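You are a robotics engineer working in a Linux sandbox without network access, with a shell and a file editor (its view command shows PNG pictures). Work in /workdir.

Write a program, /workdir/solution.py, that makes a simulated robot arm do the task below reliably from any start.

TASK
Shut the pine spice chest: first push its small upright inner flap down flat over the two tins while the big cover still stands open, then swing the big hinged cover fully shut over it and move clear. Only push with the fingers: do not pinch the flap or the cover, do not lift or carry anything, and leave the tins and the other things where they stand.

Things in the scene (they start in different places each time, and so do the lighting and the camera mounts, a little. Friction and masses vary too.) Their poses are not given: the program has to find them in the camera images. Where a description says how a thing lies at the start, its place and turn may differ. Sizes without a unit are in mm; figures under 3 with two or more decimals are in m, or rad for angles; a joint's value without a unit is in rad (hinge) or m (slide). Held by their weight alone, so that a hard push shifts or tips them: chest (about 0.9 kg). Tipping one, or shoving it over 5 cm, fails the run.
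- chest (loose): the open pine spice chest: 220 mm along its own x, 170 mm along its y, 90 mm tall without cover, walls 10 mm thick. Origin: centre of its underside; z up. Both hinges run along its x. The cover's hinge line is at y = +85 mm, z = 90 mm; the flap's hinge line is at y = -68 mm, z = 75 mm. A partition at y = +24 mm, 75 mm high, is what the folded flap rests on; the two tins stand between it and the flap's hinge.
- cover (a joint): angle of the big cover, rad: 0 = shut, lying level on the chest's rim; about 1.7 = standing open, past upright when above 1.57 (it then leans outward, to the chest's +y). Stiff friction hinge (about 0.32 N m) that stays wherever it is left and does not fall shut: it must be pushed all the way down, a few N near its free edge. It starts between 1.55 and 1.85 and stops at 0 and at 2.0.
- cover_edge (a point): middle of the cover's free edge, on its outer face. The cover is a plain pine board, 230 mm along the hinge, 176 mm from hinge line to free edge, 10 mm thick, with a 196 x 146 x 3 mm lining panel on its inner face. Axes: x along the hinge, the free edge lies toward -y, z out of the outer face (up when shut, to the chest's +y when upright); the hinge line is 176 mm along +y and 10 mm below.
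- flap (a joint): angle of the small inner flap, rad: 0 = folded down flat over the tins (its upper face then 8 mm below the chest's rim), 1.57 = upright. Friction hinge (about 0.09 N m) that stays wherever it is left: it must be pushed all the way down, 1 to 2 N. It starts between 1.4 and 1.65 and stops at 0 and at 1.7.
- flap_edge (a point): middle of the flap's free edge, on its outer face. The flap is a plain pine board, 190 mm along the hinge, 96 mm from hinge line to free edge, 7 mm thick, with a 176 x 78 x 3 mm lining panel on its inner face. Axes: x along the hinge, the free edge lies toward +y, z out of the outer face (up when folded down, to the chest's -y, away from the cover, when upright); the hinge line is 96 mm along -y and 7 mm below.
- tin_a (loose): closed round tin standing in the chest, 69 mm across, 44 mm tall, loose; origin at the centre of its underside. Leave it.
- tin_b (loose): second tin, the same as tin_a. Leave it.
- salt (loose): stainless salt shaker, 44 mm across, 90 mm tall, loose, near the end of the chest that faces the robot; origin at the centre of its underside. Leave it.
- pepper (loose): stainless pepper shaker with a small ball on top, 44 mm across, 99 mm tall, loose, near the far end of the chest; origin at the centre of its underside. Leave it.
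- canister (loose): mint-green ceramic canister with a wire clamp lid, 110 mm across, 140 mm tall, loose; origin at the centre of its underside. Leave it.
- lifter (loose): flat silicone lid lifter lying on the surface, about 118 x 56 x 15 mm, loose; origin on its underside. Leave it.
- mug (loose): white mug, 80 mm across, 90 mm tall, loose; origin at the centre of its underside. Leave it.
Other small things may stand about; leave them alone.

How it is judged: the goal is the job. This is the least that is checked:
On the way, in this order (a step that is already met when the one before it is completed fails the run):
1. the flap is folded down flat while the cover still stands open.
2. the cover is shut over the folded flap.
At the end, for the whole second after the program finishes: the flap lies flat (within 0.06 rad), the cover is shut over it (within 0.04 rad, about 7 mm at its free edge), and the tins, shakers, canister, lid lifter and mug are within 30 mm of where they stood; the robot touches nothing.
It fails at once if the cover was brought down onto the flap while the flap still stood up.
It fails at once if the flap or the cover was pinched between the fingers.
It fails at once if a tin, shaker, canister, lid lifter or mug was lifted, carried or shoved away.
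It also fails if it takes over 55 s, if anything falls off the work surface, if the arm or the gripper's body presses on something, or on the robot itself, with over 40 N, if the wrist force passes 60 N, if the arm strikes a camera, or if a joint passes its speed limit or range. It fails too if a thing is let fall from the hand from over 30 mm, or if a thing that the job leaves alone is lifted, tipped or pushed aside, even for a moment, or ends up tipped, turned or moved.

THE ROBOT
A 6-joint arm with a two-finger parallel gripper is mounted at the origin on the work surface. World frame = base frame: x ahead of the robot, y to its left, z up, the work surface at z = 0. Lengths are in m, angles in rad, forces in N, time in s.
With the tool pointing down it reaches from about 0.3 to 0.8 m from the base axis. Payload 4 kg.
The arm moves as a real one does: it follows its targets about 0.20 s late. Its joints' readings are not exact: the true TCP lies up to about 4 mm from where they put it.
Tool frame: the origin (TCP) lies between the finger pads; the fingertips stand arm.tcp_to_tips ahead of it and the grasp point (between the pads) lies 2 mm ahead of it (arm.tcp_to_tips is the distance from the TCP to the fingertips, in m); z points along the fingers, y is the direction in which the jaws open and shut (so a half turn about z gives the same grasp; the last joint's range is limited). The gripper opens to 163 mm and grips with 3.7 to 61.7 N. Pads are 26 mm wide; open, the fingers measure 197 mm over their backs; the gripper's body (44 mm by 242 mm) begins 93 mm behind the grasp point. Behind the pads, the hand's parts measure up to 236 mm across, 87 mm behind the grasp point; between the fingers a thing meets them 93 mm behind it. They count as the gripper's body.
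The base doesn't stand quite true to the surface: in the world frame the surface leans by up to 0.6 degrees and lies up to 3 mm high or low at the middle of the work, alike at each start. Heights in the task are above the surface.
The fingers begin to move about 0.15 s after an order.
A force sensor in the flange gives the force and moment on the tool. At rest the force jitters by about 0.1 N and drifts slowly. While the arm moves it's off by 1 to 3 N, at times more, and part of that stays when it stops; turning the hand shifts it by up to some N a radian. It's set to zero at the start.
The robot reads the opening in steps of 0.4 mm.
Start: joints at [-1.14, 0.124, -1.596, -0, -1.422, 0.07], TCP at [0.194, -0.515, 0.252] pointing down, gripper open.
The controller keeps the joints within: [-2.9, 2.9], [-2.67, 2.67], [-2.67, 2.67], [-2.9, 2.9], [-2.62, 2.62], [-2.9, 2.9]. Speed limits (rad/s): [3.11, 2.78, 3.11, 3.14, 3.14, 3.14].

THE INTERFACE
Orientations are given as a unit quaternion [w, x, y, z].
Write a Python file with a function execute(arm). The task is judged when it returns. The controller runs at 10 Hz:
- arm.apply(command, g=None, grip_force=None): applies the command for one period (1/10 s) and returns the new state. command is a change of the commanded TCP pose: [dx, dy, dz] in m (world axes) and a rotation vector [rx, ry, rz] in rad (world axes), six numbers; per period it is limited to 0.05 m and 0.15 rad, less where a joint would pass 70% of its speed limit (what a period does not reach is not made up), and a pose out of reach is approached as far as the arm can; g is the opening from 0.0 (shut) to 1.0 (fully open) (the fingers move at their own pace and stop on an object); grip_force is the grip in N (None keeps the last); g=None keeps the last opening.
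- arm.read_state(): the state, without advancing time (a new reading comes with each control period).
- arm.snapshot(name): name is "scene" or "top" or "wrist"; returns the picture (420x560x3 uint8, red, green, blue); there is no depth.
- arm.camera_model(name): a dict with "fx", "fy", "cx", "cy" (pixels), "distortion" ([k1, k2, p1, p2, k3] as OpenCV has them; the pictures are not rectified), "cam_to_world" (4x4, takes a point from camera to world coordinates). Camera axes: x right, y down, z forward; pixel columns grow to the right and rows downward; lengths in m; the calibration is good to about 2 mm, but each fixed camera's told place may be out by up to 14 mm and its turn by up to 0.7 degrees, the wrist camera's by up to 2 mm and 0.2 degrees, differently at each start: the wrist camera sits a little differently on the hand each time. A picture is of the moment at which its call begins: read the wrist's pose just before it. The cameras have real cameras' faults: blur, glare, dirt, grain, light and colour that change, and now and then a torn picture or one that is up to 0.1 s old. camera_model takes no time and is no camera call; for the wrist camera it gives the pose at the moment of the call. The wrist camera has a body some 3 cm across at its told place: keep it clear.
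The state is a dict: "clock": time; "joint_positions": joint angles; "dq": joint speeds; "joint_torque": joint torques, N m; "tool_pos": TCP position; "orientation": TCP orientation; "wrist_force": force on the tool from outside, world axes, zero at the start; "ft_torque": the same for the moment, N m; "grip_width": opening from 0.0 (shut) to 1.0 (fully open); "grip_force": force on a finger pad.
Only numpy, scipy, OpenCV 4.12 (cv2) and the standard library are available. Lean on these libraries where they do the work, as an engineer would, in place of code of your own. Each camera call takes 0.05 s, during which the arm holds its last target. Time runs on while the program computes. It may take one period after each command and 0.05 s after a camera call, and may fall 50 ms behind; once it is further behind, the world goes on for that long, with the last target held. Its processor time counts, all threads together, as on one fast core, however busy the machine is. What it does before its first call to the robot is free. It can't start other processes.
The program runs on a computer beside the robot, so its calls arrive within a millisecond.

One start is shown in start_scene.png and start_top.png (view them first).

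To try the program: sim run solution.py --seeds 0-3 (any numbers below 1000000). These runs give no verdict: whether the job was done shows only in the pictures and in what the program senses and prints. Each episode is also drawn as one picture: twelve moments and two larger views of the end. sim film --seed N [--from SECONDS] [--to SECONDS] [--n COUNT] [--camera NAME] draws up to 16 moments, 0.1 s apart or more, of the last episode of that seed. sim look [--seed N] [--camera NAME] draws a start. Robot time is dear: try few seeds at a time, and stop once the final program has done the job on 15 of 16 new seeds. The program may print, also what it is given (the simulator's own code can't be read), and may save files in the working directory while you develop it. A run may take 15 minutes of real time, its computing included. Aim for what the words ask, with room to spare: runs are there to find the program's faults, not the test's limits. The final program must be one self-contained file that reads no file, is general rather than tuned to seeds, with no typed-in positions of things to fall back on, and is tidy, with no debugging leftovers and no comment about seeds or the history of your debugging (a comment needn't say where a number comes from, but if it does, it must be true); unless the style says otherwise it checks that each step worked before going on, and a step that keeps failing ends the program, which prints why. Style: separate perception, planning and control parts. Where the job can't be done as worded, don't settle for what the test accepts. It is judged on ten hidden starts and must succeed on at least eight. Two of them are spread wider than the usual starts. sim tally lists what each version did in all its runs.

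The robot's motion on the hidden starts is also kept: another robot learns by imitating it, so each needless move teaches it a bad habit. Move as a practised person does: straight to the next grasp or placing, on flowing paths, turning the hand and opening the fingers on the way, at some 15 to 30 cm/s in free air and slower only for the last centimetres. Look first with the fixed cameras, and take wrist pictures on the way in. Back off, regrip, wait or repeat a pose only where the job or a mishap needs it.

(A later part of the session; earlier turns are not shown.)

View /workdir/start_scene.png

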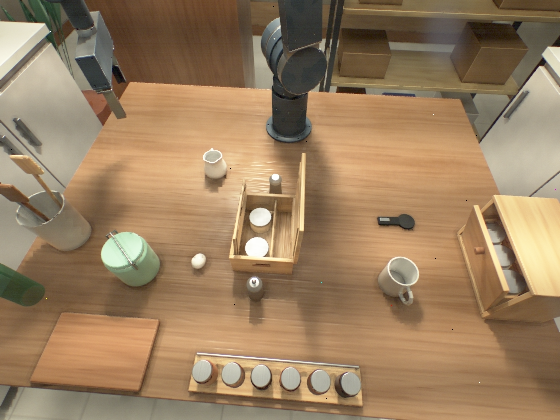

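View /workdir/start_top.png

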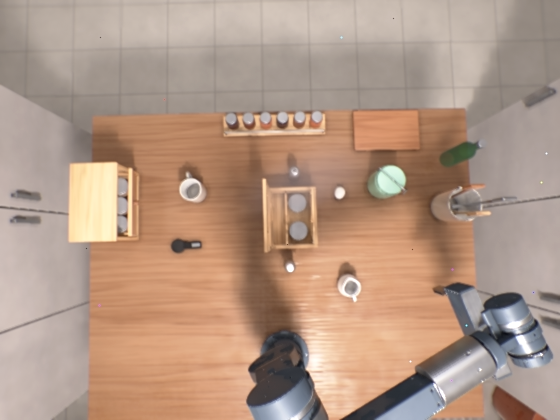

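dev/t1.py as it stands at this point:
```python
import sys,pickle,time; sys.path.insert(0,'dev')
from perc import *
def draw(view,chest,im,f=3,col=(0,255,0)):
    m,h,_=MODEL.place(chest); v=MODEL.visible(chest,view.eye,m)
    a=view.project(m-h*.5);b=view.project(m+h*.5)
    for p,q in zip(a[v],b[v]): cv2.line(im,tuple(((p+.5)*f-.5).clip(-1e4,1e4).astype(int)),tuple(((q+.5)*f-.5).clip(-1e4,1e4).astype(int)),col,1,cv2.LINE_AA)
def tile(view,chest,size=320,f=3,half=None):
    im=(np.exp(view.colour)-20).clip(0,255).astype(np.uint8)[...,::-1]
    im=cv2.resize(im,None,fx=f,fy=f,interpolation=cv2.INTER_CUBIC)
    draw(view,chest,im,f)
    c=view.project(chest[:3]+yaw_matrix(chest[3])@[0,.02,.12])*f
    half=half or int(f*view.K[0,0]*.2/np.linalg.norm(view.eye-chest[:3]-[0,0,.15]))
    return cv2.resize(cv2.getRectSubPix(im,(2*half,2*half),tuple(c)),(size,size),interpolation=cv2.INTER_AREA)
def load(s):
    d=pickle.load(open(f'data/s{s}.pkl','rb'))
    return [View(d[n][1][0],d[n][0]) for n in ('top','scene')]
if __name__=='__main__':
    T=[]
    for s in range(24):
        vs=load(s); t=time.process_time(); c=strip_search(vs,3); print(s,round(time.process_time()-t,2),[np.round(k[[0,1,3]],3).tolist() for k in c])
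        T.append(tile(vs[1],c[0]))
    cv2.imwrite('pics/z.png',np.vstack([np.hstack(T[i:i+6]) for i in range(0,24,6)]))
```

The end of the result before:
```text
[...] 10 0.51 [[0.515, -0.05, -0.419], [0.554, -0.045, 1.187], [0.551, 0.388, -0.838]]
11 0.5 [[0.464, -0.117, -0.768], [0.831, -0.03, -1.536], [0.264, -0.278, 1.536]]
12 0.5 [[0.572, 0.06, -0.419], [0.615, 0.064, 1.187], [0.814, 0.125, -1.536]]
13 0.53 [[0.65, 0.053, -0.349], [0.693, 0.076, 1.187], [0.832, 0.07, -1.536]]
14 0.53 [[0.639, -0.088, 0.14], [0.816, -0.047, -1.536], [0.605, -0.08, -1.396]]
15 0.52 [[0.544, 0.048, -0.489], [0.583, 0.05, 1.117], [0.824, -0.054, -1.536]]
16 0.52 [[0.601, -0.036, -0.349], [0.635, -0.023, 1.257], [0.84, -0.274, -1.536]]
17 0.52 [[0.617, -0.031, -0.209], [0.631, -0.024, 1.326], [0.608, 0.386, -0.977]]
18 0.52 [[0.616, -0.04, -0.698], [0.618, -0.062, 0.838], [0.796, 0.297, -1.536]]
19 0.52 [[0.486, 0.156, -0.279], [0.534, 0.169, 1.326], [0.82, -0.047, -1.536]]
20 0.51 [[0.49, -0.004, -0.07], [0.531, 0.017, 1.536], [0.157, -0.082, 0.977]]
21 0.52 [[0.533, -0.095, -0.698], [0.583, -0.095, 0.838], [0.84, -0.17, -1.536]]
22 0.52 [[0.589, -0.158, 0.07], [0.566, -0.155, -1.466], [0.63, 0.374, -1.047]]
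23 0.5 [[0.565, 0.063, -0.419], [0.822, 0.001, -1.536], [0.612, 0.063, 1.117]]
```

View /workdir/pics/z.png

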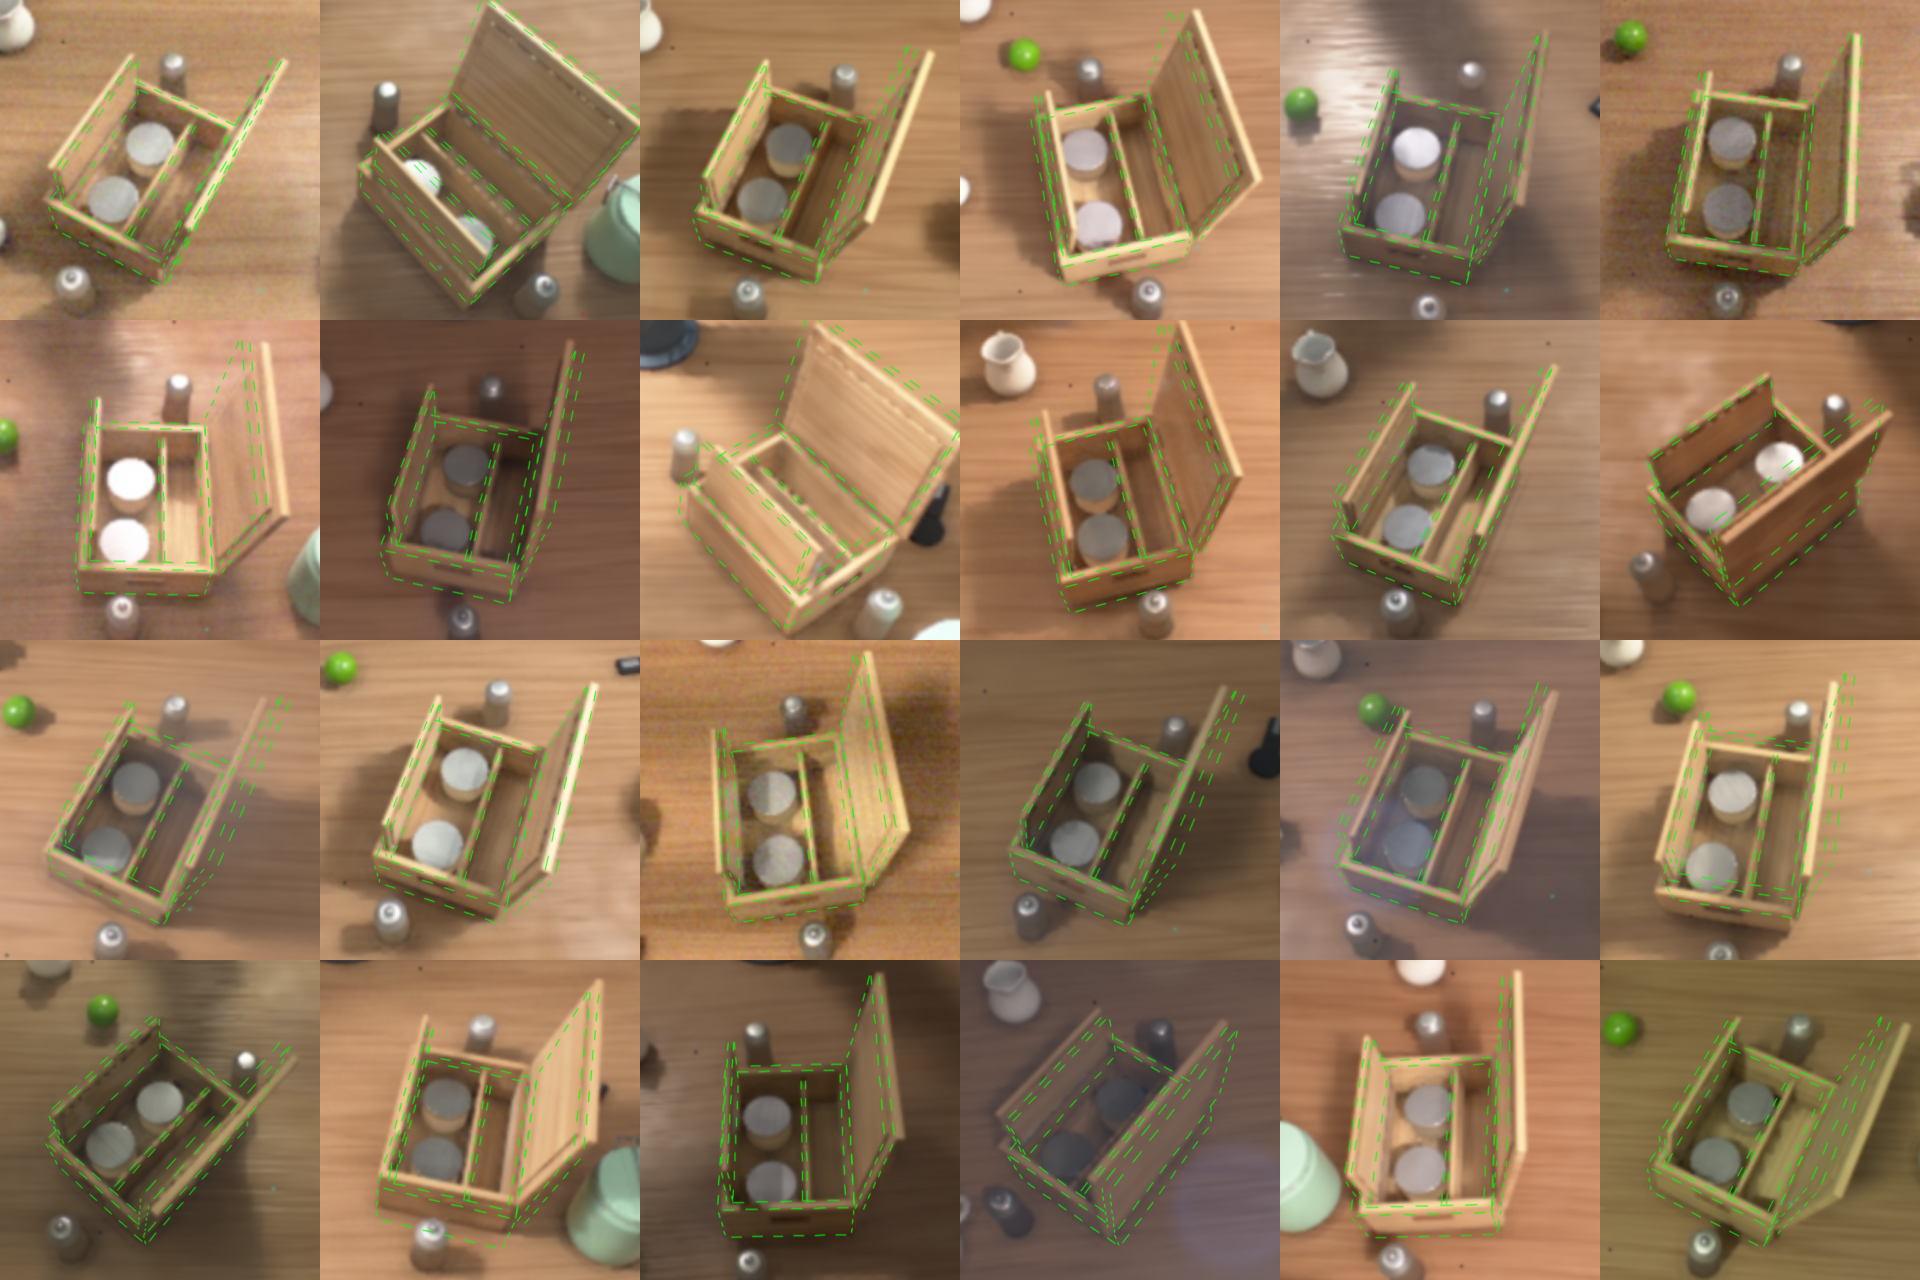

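```bash
cd /workdir; cat >> dev/perc.py <<'E'


def fit_fixed(views, chest, rng):
    """Refine a rough state in the fixed views. Returns the state and the quality of the fit.

    The cameras' places are told only roughly, so each view gets its own position of the chest;
    yaw and the lids' angles are common to all.
    """
    states = np.tile(chest, (len(views), 1))
    own = [[3 + 3 * k, 4 + 3 * k, 5 + 3 * k, 0, 1, 2] for k in range(len(views))]
    for scale, reach, blur in ((1.0, 24, 1.5), (0.4, 12, 0.8), (0.12, 5, 0.4)):
        evidence = [EdgeEvidence(view, state, reach) for view, state in zip(views, states)]
        if min(e.count for e in evidence) < MIN_PIECES:
            return chest, 0.0
        for e in evidence:
            e.blur(blur)

        def score(trial):
            total = 0
            for e, state, columns in zip(evidence, states, own):
                moved = state + trial[:, columns]
                total = total + e.support(trial[:, columns]).sum(axis=1) - 0.5 * (moved[:, Z] / 0.007) ** 2
            for lid, index in ((COVER, COVER_ANGLE), (FLAP, FLAP_ANGLE)):
                total = total - ((moved[:, index] - np.clip(moved[:, index], *lid.start_range)) / 0.06) ** 2
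            return total

        spread = scale * np.array([0.025, 0.10, 0.09] + [0.009, 0.009, 0.005] * len(views))
        change = maximise(score, spread, rng, rounds=10, samples=600)
        states += change[own]
    return states.mean(axis=0), float(np.mean([e.quality(change[c]) for e, c in zip(evidence, own)])), states
MIN_PIECES=25
E
cat > dev/t2.py <<'E'
from t1 import *
T=[];U=[]
for s in range(24):
    vs=load(s); c=strip_search(vs,2); rng=np.random.default_rng(0)
    t=time.process_time(); r=fit_fixed(vs,c[0],rng); t=time.process_time()-t
    r2=fit_fixed(vs,c[1],rng)
    rr=np.array([fit_fixed(vs,c[0],rng)[0] for _ in range(4)])
    print(s,round(t,2),r[0].round(3),round(r[1],2),round(r2[1],2),((r[2][0]-r[2][1])[:3]*1e3).round(),np.ptp(rr,axis=0).round(3))
    T.append(tile(vs[1],r[2][1]));U.append(tile(vs[0],r[2][0]))
cv2.imwrite('pics/z.png',np.vstack([np.hstack(T[i:i+6]) for i in range(0,24,6)]))
cv2.imwrite('pics/z2.png',np.vstack([np.hstack(U[i:i+6]) for i in range(0,24,6)]))
E
OMP_NUM_THREADS=1 python3 dev/t2.py
```

View /workdir/pics/z.png

```text
0 0.09 [ 0.541 -0.017  0.003 -0.516  1.762  1.549] 1.47 1.23 [16.  2. -7.] [0.    0.    0.    0.001 0.    0.001]
1 0.08 [ 0.601  0.168 -0.004  0.604  1.767  1.555] 1.52 1.2 [-18.  19.   5.] [0.    0.    0.    0.    0.001 0.001]
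2 0.08 [ 0.554  0.021 -0.003 -0.376  1.8    1.553] 1.47 1.24 [16. -6.  6.] [0.    0.    0.    0.    0.001 0.002]
3 0.09 [ 0.62  -0.007 -0.003  0.205  1.84   1.432] 1.5 1.26 [ -1. -10.   7.] [0.    0.    0.    0.    0.001 0.001]
4 0.09 [ 5.220e-01  4.600e-02 -1.000e-03 -2.500e-01  1.733e+00  1.453e+00] 1.45 1.31 [-2.  0. -7.] [0. 0. 0. 0. 0. 0.]
5 0.1 [ 0.635  0.035 -0.002 -0.15   1.687  1.447] 1.4 1.27 [-3.  4. -0.] [0.    0.    0.    0.001 0.    0.   ]
6 0.09 [ 0.524  0.065 -0.002 -0.071  1.824  1.499] 1.51 1.25 [-10.  -6.   1.] [0.    0.    0.    0.001 0.001 0.001]
7 0.08 [ 0.489  0.012 -0.    -0.259  1.601  1.576] 1.51 1.37 [  6. -10.  -4.] [0.    0.    0.    0.    0.    0.002]
8 0.1 [ 0.458  0.183 -0.005  0.612  1.658  1.398] 1.56 1.23 [-11.  -3.   9.] [0. 0. 0. 0. 0. 0.]
9 0.08 [ 0.528 -0.057 -0.003  0.249  1.785  1.449] 1.43 1.24 [22.  1.  4.] [0.    0.    0.    0.    0.003 0.001]
10 0.09 [ 5.130e-01 -5.000e-02 -1.000e-03 -4.010e-01  1.724e+00  1.463e+00] 1.47 1.27 [-6. -8. -2.] [0.    0.    0.    0.    0.    0.001]
11 0.09 [ 0.452 -0.117 -0.002 -0.789  1.849  1.438] 1.51 1.37 [-6. 11. -1.] [0.    0.    0.    0.002 0.001 0.001]
12 0.07 [ 0.574  0.055 -0.003 -0.418  1.607  1.423] 1.45 1.32 [-7.  8.  3.] [0.    0.    0.    0.001 0.001 0.002]
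13 0.07 [ 0.648  0.056 -0.002 -0.375  1.715  1.54 ] 1.46 1.29 [17.  7.  5.] [0.    0.    0.    0.    0.    0.004]
14 0.08 [ 0.637 -0.086 -0.003  0.153  1.769  1.637] 1.5 1.21 [1. 5. 7.] [0.    0.    0.    0.001 0.    0.001]
15 0.09 [ 5.400e-01  4.600e-02 -1.000e-03 -4.910e-01  1.624e+00  1.485e+00] 1.5 1.24 [1. 5. 8.] [0.    0.    0.001 0.001 0.001 0.002]
16 0.09 [ 0.593 -0.044 -0.003 -0.336  1.783  1.413] 1.47 1.32 [-16. -20.   8.] [0.    0.    0.    0.001 0.    0.001]
17 0.09 [ 0.621 -0.034 -0.    -0.223  1.611  1.597] 1.49 1.3 [-25.   5.   2.] [0.    0.    0.    0.    0.    0.001]
18 0.09 [ 0.61  -0.042 -0.004 -0.713  1.804  1.463] 1.49 1.22 [-6.  1.  3.] [0.    0.    0.    0.    0.    0.002]
19 0.1 [ 4.750e-01  1.580e-01 -1.000e-03 -2.500e-01  1.780e+00  1.473e+00] 1.43 1.23 [19.  6.  1.] [0.    0.    0.    0.001 0.001 0.006]
20 0.08 [ 4.870e-01 -5.000e-03 -1.000e-03 -5.200e-02  1.739e+00  1.568e+00] 1.41 1.21 [-3. -5.  6.] [0.    0.    0.    0.001 0.    0.002]
21 0.08 [ 0.531 -0.098  0.    -0.722  1.697  1.531] 1.55 1.32 [14. 16. -2.] [0.    0.    0.    0.    0.    0.001]
22 0.08 [ 0.584 -0.16  -0.002  0.099  1.761  1.66 ] 1.48 1.27 [  7. -11.   7.] [0.    0.    0.    0.    0.    0.002]
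23 0.09 [ 0.562  0.063 -0.002 -0.425  1.812  1.502] 1.55 1.36 [  6. -15.   2.] [0.    0.    0.    0.001 0.    0.001]
```

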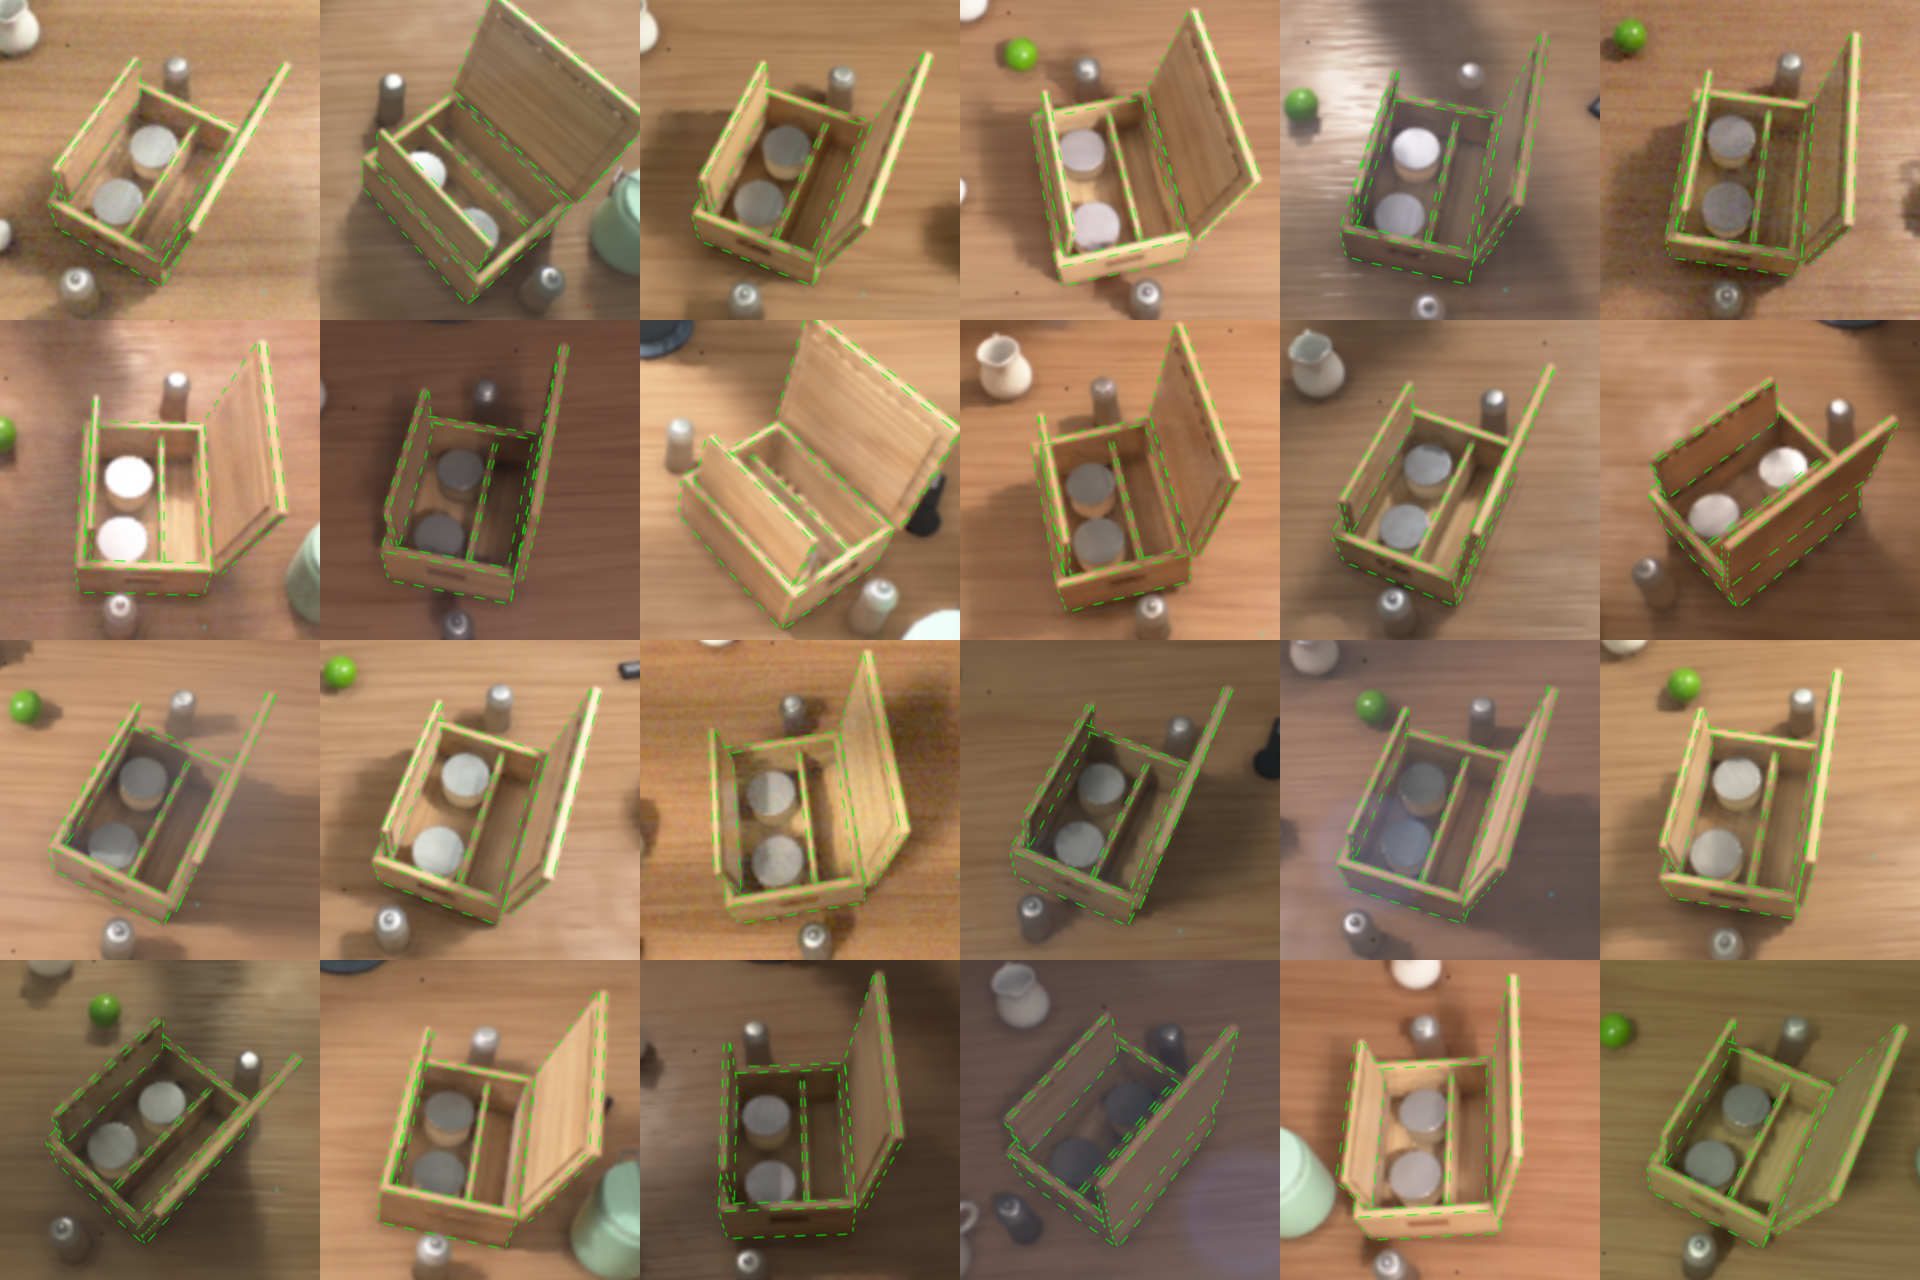

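```bash
cd /workdir; cat > dev/ctl0.py <<'E'

TIP_HALF=0.013
UP=np.array([0,0,1.])
def tool_matrix(tilt):
    c,s=np.cos(tilt),np.sin(tilt)
    x=np.array([0,-c,-s]); z=np.array([0,s,-c])
    return np.column_stack([x,np.cross(z,x),z])
def on_lid(lid,angle,along,tilt,gap=0):
    u,n=lid.axes(angle); T=tool_matrix(tilt)
    return lid.point(angle,along,lid.thickness+gap+TIP_HALF*abs(T[:,0]@n)+(lid.length-along)*max(0,-T[:,2]@-n))
def bez(P,n=60):
    t=np.linspace(0,1,n)[:,None]; P=[np.array(p) for p in P]
    while len(P)>1: P=[a*(1-t)+b*t for a,b in zip(P,P[1:])]
    return P[0]
def timing(p,v,v0=0,v1=0,acc=.5):
    ds=np.linalg.norm(np.diff(p,axis=0),axis=1)+1e-9; v=v.copy(); v[0]=v0; v[-1]=v1
    for i in range(len(ds)): v[i+1]=min(v[i+1],np.sqrt(v[i]**2+2*acc*ds[i]))
    for i in range(len(ds))[::-1]: v[i]=min(v[i],np.sqrt(v[i+1]**2+2*acc*ds[i]))
    return np.r_[0,np.cumsum(2*ds/(v[1:]+v[:-1]))]
import pickle
def execute(arm):
    LOG=[];PICS=[]
    vs=[View(arm.snapshot(n),arm.camera_model(n)) for n in ('top','scene')]
    chest=fit_fixed(vs,strip_search(vs,1)[0],np.random.default_rng(0))[0]; chest[2]=0
    st=arm.read_state(); print(st['clock'],chest)
    Rc=yaw_matrix(chest[3])
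    S={'p':st['tool_pos'].copy(),'R':Rotation.from_quat(st['orientation'],scalar_first=True)}
    def go(tip,R):
        p=chest[:3]+Rc@tip-R.apply([0,0,arm.tcp_to_tips])
        s=arm.apply(np.r_[p-S['p'],(R*S['R'].inv()).as_rotvec()],0.0,10)
        S['p'],S['R']=p,R; LOG.append((s,p,R.as_quat(scalar_first=True))); return s
    def ori(t): return Rotation.from_matrix(Rc@tool_matrix(t))
    def follow(p,tilt,v,v1,every=0,R0=None):
        T=timing(p,v,0,v1); t0=arm.read_state()['clock'];k=0
        while True:
            t=arm.read_state()['clock']-t0+.1
            tip=np.array([np.interp(t,T,c) for c in p.T]); R=ori(np.interp(t,T,tilt))
            if R0 is not None:
                w=min(1,t/(.7*T[59])); w=w*w*(3-2*w); R=Rotation.from_rotvec((R0*R.inv()).as_rotvec()*(1-w))*R
            s=go(tip,R);k+=1
            if every and k%every==0:
                m=arm.camera_model('wrist'); PICS.append((s,m,arm.snapshot('wrist')))
            if t>=T[-1]: return tip,R
    def press(tip,R):
        f0=arm.read_state()['wrist_force'][2]
        for i in range(22):
            tip=tip-UP*.0015; s=go(tip,R)
            if s['wrist_force'][2]-f0>6: break
        for i in range(4): go(tip,R)
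        return tip
    start=Rc.T@(S['p']+S['R'].apply([0,0,arm.tcp_to_tips])-chest[:3])
    a=np.linspace(chest[5],.16,40); tl=np.radians(np.linspace(20,10,40))
    arc=np.array([on_lid(FLAP,x,r,t) for x,r,t in zip(a,np.linspace(.076,.072,40),tl)])
    e=arc[0]
    A=bez([start,start*.5+.5*(e+[0,-.04,.14]),e+[0,-.05,.12],e+[0,-.05,0],e])
    d=np.linalg.norm(A-e,axis=1)
    tip,R=follow(np.r_[A,arc[1:]],np.r_[np.full(60,tl[0]),tl[1:]],np.r_[np.clip(.05+d*1.5,0,.28),np.linspace(.08,.08,39)],.015,2,S['R'])
    tip=press(tip,R)
    a=np.linspace(chest[4],.08,60)
    arc=np.array([on_lid(COVER,x,r,0) for x,r in zip(a,np.linspace(.155,.146,60))])
    e=arc[0]
    top=COVER.point(chest[4],.176,.005)+UP*.035
    A=np.r_[bez([tip,tip+UP*.14,top-[0,.07,0],top],40),bez([top,top+[0,.065,0],e+[0,.045,0],e],30)[1:]]
    d=np.linalg.norm(A-e,axis=1)
    tip,R=follow(np.r_[A,arc[1:]],np.r_[np.radians(np.linspace(10,0,69)),np.zeros(59)],np.r_[np.clip(.04+d*2,0,.25),np.clip(np.linspace(.05,.5,59),0,.13)],.015,3)
    tip=press(tip,R)
    follow(bez([tip,tip+UP*.12],20),np.zeros(20),np.full(20,.2),0,2)
    for i in range(3): go(tip+UP*.12,R)
    pickle.dump((chest,LOG,PICS),open('/workdir/data/log_%d.pkl'%(chest[0]*100),'wb'))
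E
cat dev/perc.py dev/ctl0.py > dev/try0.py; sim run dev/try0.py --seeds 0-1; ls data pics
```

```text
seed 0: ran (15.81 s, 0.31 s of it while the program computed)
  peaks (forces smoothed over 0.04 s; joint_speed as a share of its limit): {'wrist_N': 41.83, 'joint_speed': 0.34}
  printed:
    0.4083 [ 0.54086831 -0.01698344  0.         -0.5149721   1.76075638  1.54906507]
seed 1: ran (16.95 s, 0.3 s of it while the program computed)
  peaks (forces smoothed over 0.04 s; joint_speed as a share of its limit): {'wrist_N': 29.85, 'joint_speed': 0.18}
  printed:
    0.4 [0.6006109  0.16837069 0.         0.60437006 1.76694901 1.55436448]
seed 0 drawn, picture: /workdir/pics/film_26_0.png
seed 1 drawn, picture: /workdir/pics/film_26_1.png
2 run
data:
log_54.pkl
log_60.pkl
s0.pkl
s1.pkl
s10.pkl
s11.pkl
s12.pkl
s13.pkl
s14.pkl
s15.pkl
s16.pkl
s17.pkl
s18.pkl
s19.pkl
s2.pkl
s20.pkl
s21.pkl
s22.pkl
s23.pkl
s3.pkl
s4.pkl
s5.pkl
s6.pkl
s7.pkl
s8.pkl
s9.pkl

pics:
film_26_0.png
film_26_1.png
look_1.png
look_2.png
m_scene0.png
m_scene1.png
m_top0.png
m_top1.png
z.png
z2.png
```

View /workdir/pics/film_26_0.png

```bash
cd /workdir; cat > dev/t3.py <<'E'
from t1 import *
np.set_printoptions(suppress=True,linewidth=200)
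chest,L,P=pickle.load(open('data/log_54.pkl','rb'))
Rc=yaw_matrix(chest[3])
for s,p,q in L:
    R=Rotation.from_quat(s['orientation'],scalar_first=True)
    tip=Rc.T@(s['tool_pos']+R.apply([0,0,.014])-chest[:3])
    print('%.2f'%s['clock'],(tip*1e3).round(1),(Rc.T@(p-s['tool_pos'])*1e3).round(1),(Rc.T@s['wrist_force']).round(1),round(s['grip_width'],2))
T=[]
for s,m,im in P[3::2][:20]:
    v=View(im,m); i=(np.exp(v.colour)-20).clip(0,255).astype(np.uint8)[...,::-1].copy(); cv2.putText(i,'%.2f'%s['clock'],(5,20),0,.7,(0,255,255),2); T.append(cv2.resize(i,(400,300)))
while len(T)<20:T.append(T[0]*0)
cv2.imwrite('pics/z.png',np.vstack([np.hstack(T[i:i+5]) for i in range(0,20,5)]))
E
python3 dev/t3.py
```

View /workdir/pics/z.png

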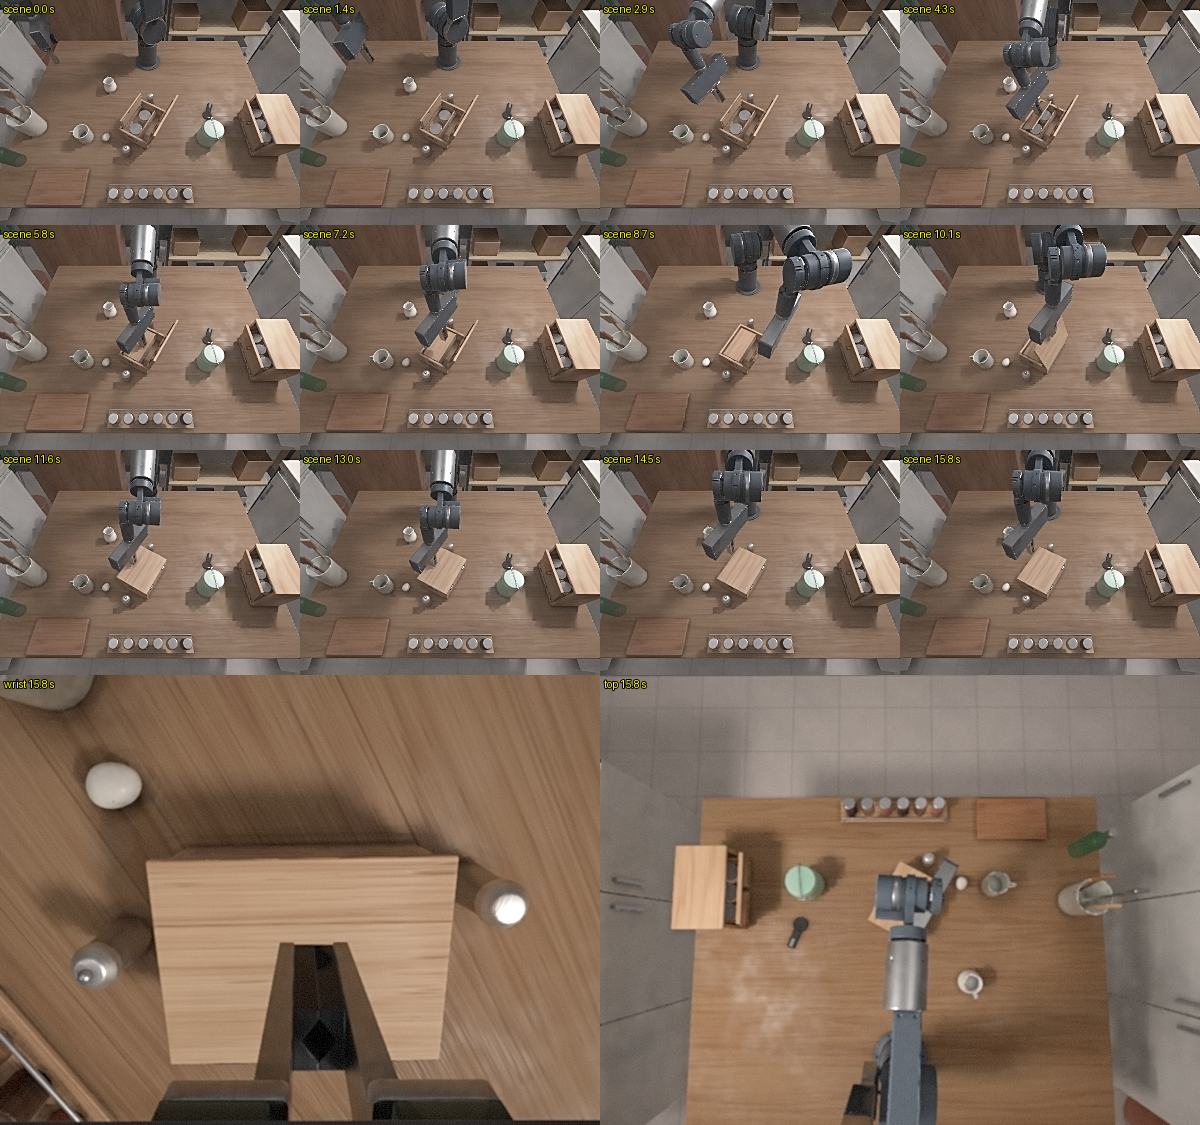

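```text
0.51 [ -56.7 -603.8  238.5] [0.8 6.3 0.5] [-0.1 -0.3 -0.5] 1.0
0.61 [ -55.9 -603.1  239.8] [ 0.8 11.8 -0.2] [-0.1 -0.5 -0.4] 0.97
0.76 [ -54.7 -596.   242. ] [ 1.8 22.4 -0.4] [-0.8 -1.6  0.1] 0.81
0.86 [ -54.  -585.8  241.8] [ 3.4 31.7  1.7] [ 1.2 -1.6 -0.4] 0.69
1.01 [ -51.1 -563.9  243.7] [ 5.1 48.   3.1] [ 0.5 -0.2 -0.4] 0.51
1.11 [ -48.2 -542.5  245.6] [ 5.6 54.3  3.2] [ 0.6  0.1 -0.6] 0.39
1.26 [ -43.3 -504.   249.1] [ 5.7 57.2  1.9] [ 0.9 -0.1  0.7] 0.21
1.36 [ -39.7 -477.1  250.9] [ 5.4 58.1  0.9] [ 0.5  1.7 -0.4] 0.09
1.51 [ -34.8 -435.4  252.8] [ 5.4 58.1 -0.9] [2.9 0.8 0.5] 0.0
1.61 [ -31.  -408.   253.2] [ 5.  58.5 -2.3] [2.5 1.1 1.6] 0.0
1.76 [ -26.5 -366.   252.7] [ 5.3 58.1 -5. ] [3.1 0.3 0.2] 0.0
1.86 [ -23.8 -338.3  251.5] [ 5.9 58.  -7.4] [ 5.3 -0.6  1.3] 0.0
2.01 [ -19.4 -296.6  247.3] [  6.2  57.3 -11.6] [ 4.8 -0.7  1.9] 0.0
2.11 [ -15.2 -269.7  243.2] [  5.2  57.  -15.4] [ 5.1 -0.2  2. ] 0.0
2.26 [ -11.3 -229.   233.4] [  5.1  50.  -19.7] [ 5.2 -0.   2.6] 0.0
2.36 [  -7.7 -205.2  225.8] [  3.5  43.9 -22.1] [ 5.1 -0.8  1.5] 0.0
2.51 [  -5.2 -173.5  212.8] [  3.   32.9 -23.6] [ 5.5 -1.7  1.4] 0.0
2.61 [  -2.9 -157.6  203.8] [  1.6  27.7 -23.5] [ 6.5 -1.1  1.9] 0.0
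2.76 [  -1.7 -137.4  188.4] [  1.2  20.5 -19.8] [6.3 0.6 1.1] 0.0
2.86 [  -0.6 -127.4  179.2] [  0.4  17.8 -17. ] [ 6.  -1.2  2.3] 0.0
3.01 [  -0.7 -114.5  166.6] [  0.7  14.8 -11.3] [ 5.5 -2.   1.6] 0.0
3.11 [  -0.1 -107.4  161.2] [ 0.1 13.8 -8.5] [6.5 0.  1.7] 0.0
3.26 [ -0.1 -97.4 155.1] [ 0.1 12.1 -3.7] [ 6.2 -0.4  2.1] 0.0
3.36 [ -0.  -91.5 153.2] [ 0.  13.4 -0.8] [ 6.2 -2.3  1.7] 0.0
3.51 [ -1.4 -81.3 151.5] [ 1.3 15.3  1. ] [ 6.6 -1.7  2.6] 0.0
3.61 [ -1.8 -74.9 150.9] [ 1.7 16.8  0.6] [ 6.  -2.7  0.5] 0.0
3.76 [ -1.  -62.4 151.2] [ 1.  15.9 -2.7] [ 5.7 -2.   1.6] 0.0
3.86 [ -0.5 -55.  150.1] [ 0.4 16.  -4.6] [ 5.4 -2.6  1.6] 0.0
4.01 [ -0.3 -43.3 146.5] [ 0.2 14.6 -7.1] [ 5.5 -1.3  1.2] 0.0
4.11 [ -0.1 -36.6 143.3] [ 0.1 14.3 -8.7] [ 5.9 -2.1  2.1] 0.0
4.26 [ -0.1 -26.2 136.8] [  0.1  12.3 -10.7] [ 7.2 -2.2  1.6] 0.0
4.36 [  0.1 -20.5 131.9] [ -0.1  11.5 -12.2] [ 5.1 -1.9  1. ] 0.0
4.51 [ -0.  -12.1 122.8] [  0.    9.  -13.5] [ 6.2 -1.   2. ] 0.0
4.61 [  0.2  -7.9 116.7] [ -0.2   7.8 -14.8] [ 4.8 -0.6  2.3] 0.0
4.76 [  0.   -2.2 105.8] [ -0.    4.3 -11.8] [ 6.9 -0.6  1.3] 0.0
4.86 [-0.1 -0.2 99.9] [ 0.1  2.2 -6.3] [ 6.6 -0.6  1.3] 0.0
5.01 [-0.3  1.4 94.6] [ 0.3  0.6 -2.5] [ 6.3 -0.5  1. ] 0.0
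5.11 [ 0.   1.7 93.8] [-0.   0.2 -3.2] [ 5.2 -1.3  1.4] 0.0
5.21 [ 0.8  2.  93.1] [-0.7 -0.1 -4.1] [ 5.4 -1.6  1.7] 0.0
5.31 [ 1.3  2.3 92.1] [-1.3 -0.3 -4.5] [ 5.9 -0.8  1. ] 0.0
5.41 [ 1.7  2.5 90.8] [-1.7 -0.5 -4.8] [ 5.1 -0.4  1.6] 0.0
5.51 [ 1.9  2.6 89.2] [-1.8 -0.6 -4.7] [ 6.5 -0.3  1.9] 0.0
5.61 [ 1.3  2.2 87.1] [-1.3 -0.2 -4. ] [6.3 0.2 2.1] 0.0
5.71 [ 0.8  1.8 85.1] [-0.7  0.1 -3.5] [ 7.4 -0.3  1.8] 0.0
5.81 [ 0.5  1.7 83.3] [-0.5  0.3 -3.3] [6.2 0.8 1.6] 0.0
5.91 [ 0.4  1.5 81.7] [-0.4  0.4 -3.2] [6.6 0.3 1.9] 0.0
6.01 [ 0.5  1.5 80.6] [-0.5  0.4 -3.6] [ 2.9 -0.2 18.2] 0.0
6.11 [ 0.5  1.6 80.4] [-0.5  0.4 -3.4] [-1.  -2.3 28.3] 0.0
6.21 [ 0.6  1.6 80.3] [-0.6  0.3 -3.3] [-3.  -3.3 33.4] 0.0
6.31 [ 0.6  1.6 80.3] [-0.6  0.3 -3.2] [-3.9 -3.7 34.8] 0.0
6.41 [ 0.6  1.6 80.3] [-0.6  0.3 -3.2] [-4.1 -3.7 35.4] 0.0
6.51 [ 0.6  1.6 80.3] [-0.6  0.4  1.9] [-4.2 -4.4 35.6] 0.0
6.61 [ 0.5  1.6 80.3] [-0.5  0.4  7.1] [-0.2 -5.3 31.3] 0.0
6.71 [-0.1  1.6 81.1] [ 0.1  0.9 18.6] [7.6 0.7 1.2] 0.0
6.86 [-3.4  1.1 89.8] [ 3.2  3.4 37.8] [ 6.2 -0.4  0.3] 0.0
6.96 [ -2.6   2.2 105.8] [ 2.5  5.4 46. ] [ 5.6 -1.6 -0.1] 0.0
7.06 [ -1.2   5.  128.5] [ 1.1  7.5 47.7] [ 5.6 -0.9  1. ] 0.0
7.21 [  0.4  11.  163. ] [-0.4 12.5 49.1] [ 6.  -0.7  0.6] 0.0
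7.31 [ -0.9  15.9 184.6] [ 0.8 18.  50.2] [ 6.  -0.8 -0.2] 0.0
7.41 [ -0.2  25.  210.4] [ 0.2 21.8 44.8] [ 5.3 -0.3  0.8] 0.0
7.56 [  1.1  41.5 245.4] [-1.1 28.2 33.1] [ 6.4 -0.1  1. ] 0.0
7.66 [  0.1  53.6 262.3] [-0.  32.9 26.4] [ 5.7 -1.7  0.2] 0.0
7.76 [  0.5  70.6 278.1] [-0.5 33.1 16.6] [ 5.6 -0.3  1.6] 0.0
7.91 [  0.8  95.  291.8] [-0.7 33.8  4.9] [5.8 0.4 1.2] 0.0
8.01 [  0.2 110.3 295.6] [-0.1 34.1 -1.2] [ 5.8 -1.6  0.1] 0.0
8.11 [  0.4 128.4 296.8] [-0.3 30.  -8.3] [ 6.2 -0.7  1.2] 0.0
8.26 [  0.2 150.3 291.6] [ -0.2  21.7 -18.9] [ 6.9 -0.2  0.4] 0.0
8.36 [ -0.6 159.7 283.7] [  0.5  13.5 -23.6] [ 6.4 -2.   0.6] 0.0
8.46 [ -0.3 167.7 271.5] [  0.3   1.4 -21.5] [ 5.7 -0.3 -0.6] 0.0
8.61 [  0.4 169.5 256.6] [ -0.4 -10.6 -15.2] [ 6.4 -0.9 -1. ] 0.0
8.71 [ -0.5 165.8 248.2] [  0.5 -13.4  -9.5] [ 6.6 -0.6  0.6] 0.0
8.81 [ -1.9 159.4 241.3] [  1.9 -12.7  -3.7] [ 5.9 -0.1 -1.1] 0.0
8.96 [ -1.1 150.2 238.9] [  1.1 -10.4  -1.5] [ 6.1 -1.6 -0.3] 0.0
9.06 [ -0.2 145.4 238.9] [  0.2 -10.   -0.2] [ 5.4 -1.2 -0.3] 0.0
9.16 [  0.1 140.7 239.1] [ -0.1 -10.6   1. ] [5.9 3.3 3.2] 0.0
9.31 [  0.3 133.4 240.5] [ -0.3 -13.2   1.7] [5.3 1.8 2.2] 0.0
9.41 [  0.5 127.6 241.3] [ -0.5 -15.4   2.2] [4.8 1.7 2.7] 0.0
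9.51 [  0.6 119.6 242.4] [ -0.5 -16.8   2.1] [6.3 1.8 0.5] 0.0
9.66 [  0.3 106.9 243.9] [ -0.3 -21.7   1. ] [ 7.7  1.  -1.8] 0.0
9.76 [  0.1  96.7 244.3] [ -0.1 -24.4  -0.4] [ 7.7  2.2 -2. ] 0.0
9.86 [ -0.3  83.3 244.1] [  0.3 -24.   -2.3] [ 5.9  1.2 -1.8] 0.0
10.01 [ -0.3  65.2 243.1] [  0.3 -24.6  -6.5] [ 4.7  1.7 -2.5] 0.0
10.11 [  0.2  53.7 240.6] [ -0.2 -25.2  -8.8] [4.6 1.6 0.1] 0.0
10.21 [  0.3  40.1 236. ] [ -0.3 -23.3 -10. ] [ 5.3  0.9 -0.4] 0.0
10.36 [  0.   22.6 228.9] [ -0.  -22.1 -13.3] [ 6.8  0.5 -0.3] 0.0
10.46 [  0.5  12.3 223.2] [ -0.5 -21.9 -15.7] [ 5.   1.8 -0.4] 0.0
10.56 [  0.4   0.5 214.8] [ -0.4 -19.5 -16.3] [7.5 0.8 0.7] 0.0
10.71 [ -0.  -14.4 202.8] [  0.  -17.3 -19.2] [7.  0.2 1.1] 0.0
10.81 [  0.5 -22.4 194.3] [ -0.5 -16.5 -21.5] [ 5.3 -0.9  1.8] 0.0
10.91 [  0.4 -31.4 183. ] [ -0.4 -13.8 -21.5] [ 8.  -0.7  1. ] 0.0
11.06 [ -0.1 -41.9 167.3] [  0.1 -10.8 -23.9] [6.9 0.5 0.7] 0.0
11.16 [  0.8 -46.7 158. ] [ -0.8  -9.7 -27. ] [ 4.2 -0.4  0.6] 0.0
11.26 [  0.9 -51.8 144.7] [ -0.9  -6.8 -24.4] [ 6.5 -2.2  1.5] 0.0
11.41 [ -0.4 -57.3 126. ] [  0.4  -2.3 -13.4] [ 7.6 -1.1 -0.9] 0.0
11.51 [ -0.4 -58.8 118.9] [ 0.4 -0.9 -7.8] [ 5.7 -1.3 -0.1] 0.0
11.61 [ -0.2 -59.4 114.4] [ 0.2 -0.3 -4.8] [ 5.2 -1.7  0.9] 0.0
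11.71 [ -0.  -59.5 112. ] [ 0.  -0.2 -3.8] [ 5.9 -1.2  0.9] 0.0
11.81 [  0.2 -59.5 110.4] [-0.2 -0.2 -3.7] [ 5.8 -1.2  0.7] 0.0
11.91 [  0.3 -59.5 108.8] [-0.3 -0.2 -3.6] [ 6.6 -1.1  1. ] 0.0
12.01 [  0.3 -59.6 107.1] [-0.3 -0.1 -3.4] [ 6.7 -1.9  0.1] 0.0
12.11 [  0.2 -59.6 105.4] [-0.2 -0.  -3.2] [ 6.6 -1.4  1. ] 0.0
12.21 [  0.2 -59.7 103.8] [-0.2  0.  -3.1] [ 6.4 -1.6  0.8] 0.0
12.31 [  0.1 -59.7 102.3] [-0.1  0.1 -3.1] [ 5.9 -1.2  0.9] 0.0
12.41 [  0.1 -59.7 100.7] [-0.1  0.1 -3.1] [ 5.5 -1.5  0.5] 0.0
12.51 [  0.1 -59.7  99.2] [-0.1  0.1 -3. ] [ 6.5 -0.8  0.7] 0.0
12.61 [  0.1 -59.8  97.7] [-0.1  0.1 -3. ] [ 6.3 -1.1  0.8] 0.0
12.71 [  0.1 -59.8  97.1] [-0.1  0.1 -3.9] [ 2.  -3.2 23.8] 0.0
12.81 [  0.1 -59.7  97. ] [-0.1  0.1 -3.8] [-2.2 -4.7 31.1] 0.0
12.91 [  0.2 -59.7  96.9] [-0.2  0.1 -3.7] [-4.3 -6.2 38.4] 0.0
13.01 [  0.2 -59.7  96.9] [-0.2  0.1 -3.7] [-4.9 -6.6 39.3] 0.0
13.11 [  0.2 -59.7  96.9] [-0.2  0.1 -3.7] [-5.4 -6.7 39.4] 0.0
13.21 [  0.2 -59.7  96.9] [-0.2  0.1  0.3] [-5.5 -6.8 39.5] 0.0
13.31 [  0.2 -59.7  96.9] [-0.2  0.1  6.5] [-4.7 -6.4 38.6] 0.0
13.46 [ -0.9 -60.2  97.9] [ 0.9  0.5 25.9] [ 5.9 -0.1 -0.1] 0.0
13.56 [ -3.9 -61.7 105.2] [ 3.7  1.9 38. ] [ 5.5 -1.2 -2.2] 0.0
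13.71 [ -0.2 -59.9 132.5] [ 0.2  0.2 40.5] [ 6.2 -0.8 -0.9] 0.0
13.81 [ -0.1 -59.8 151.6] [ 0.1  0.2 38.9] [ 5.3 -1.8 -0.2] 0.0
13.96 [  1.2 -59.2 180.5] [-1.2 -0.4 26.7] [ 4.9 -1.3  1.4] 0.0
14.06 [  0.5 -59.5 193.9] [-0.5 -0.1 17.3] [5.  0.1 0.1] 0.0
14.21 [  0.7 -59.4 207.1] [-0.7 -0.2  6.1] [ 6.2 -0.4  0.1] 0.0
14.31 [  0.2 -59.7 210.1] [-0.2  0.   3. ] [ 5.8 -0.6 -0.2] 0.0
14.41 [ -0.2 -59.9 211.4] [0.2 0.2 1.8] [ 6.5 -0.8 -0.4] 0.0
14.51 [ -0.3 -59.9 212.1] [0.3 0.3 1.1] [ 6.3 -0.8 -0.1] 0.0
```

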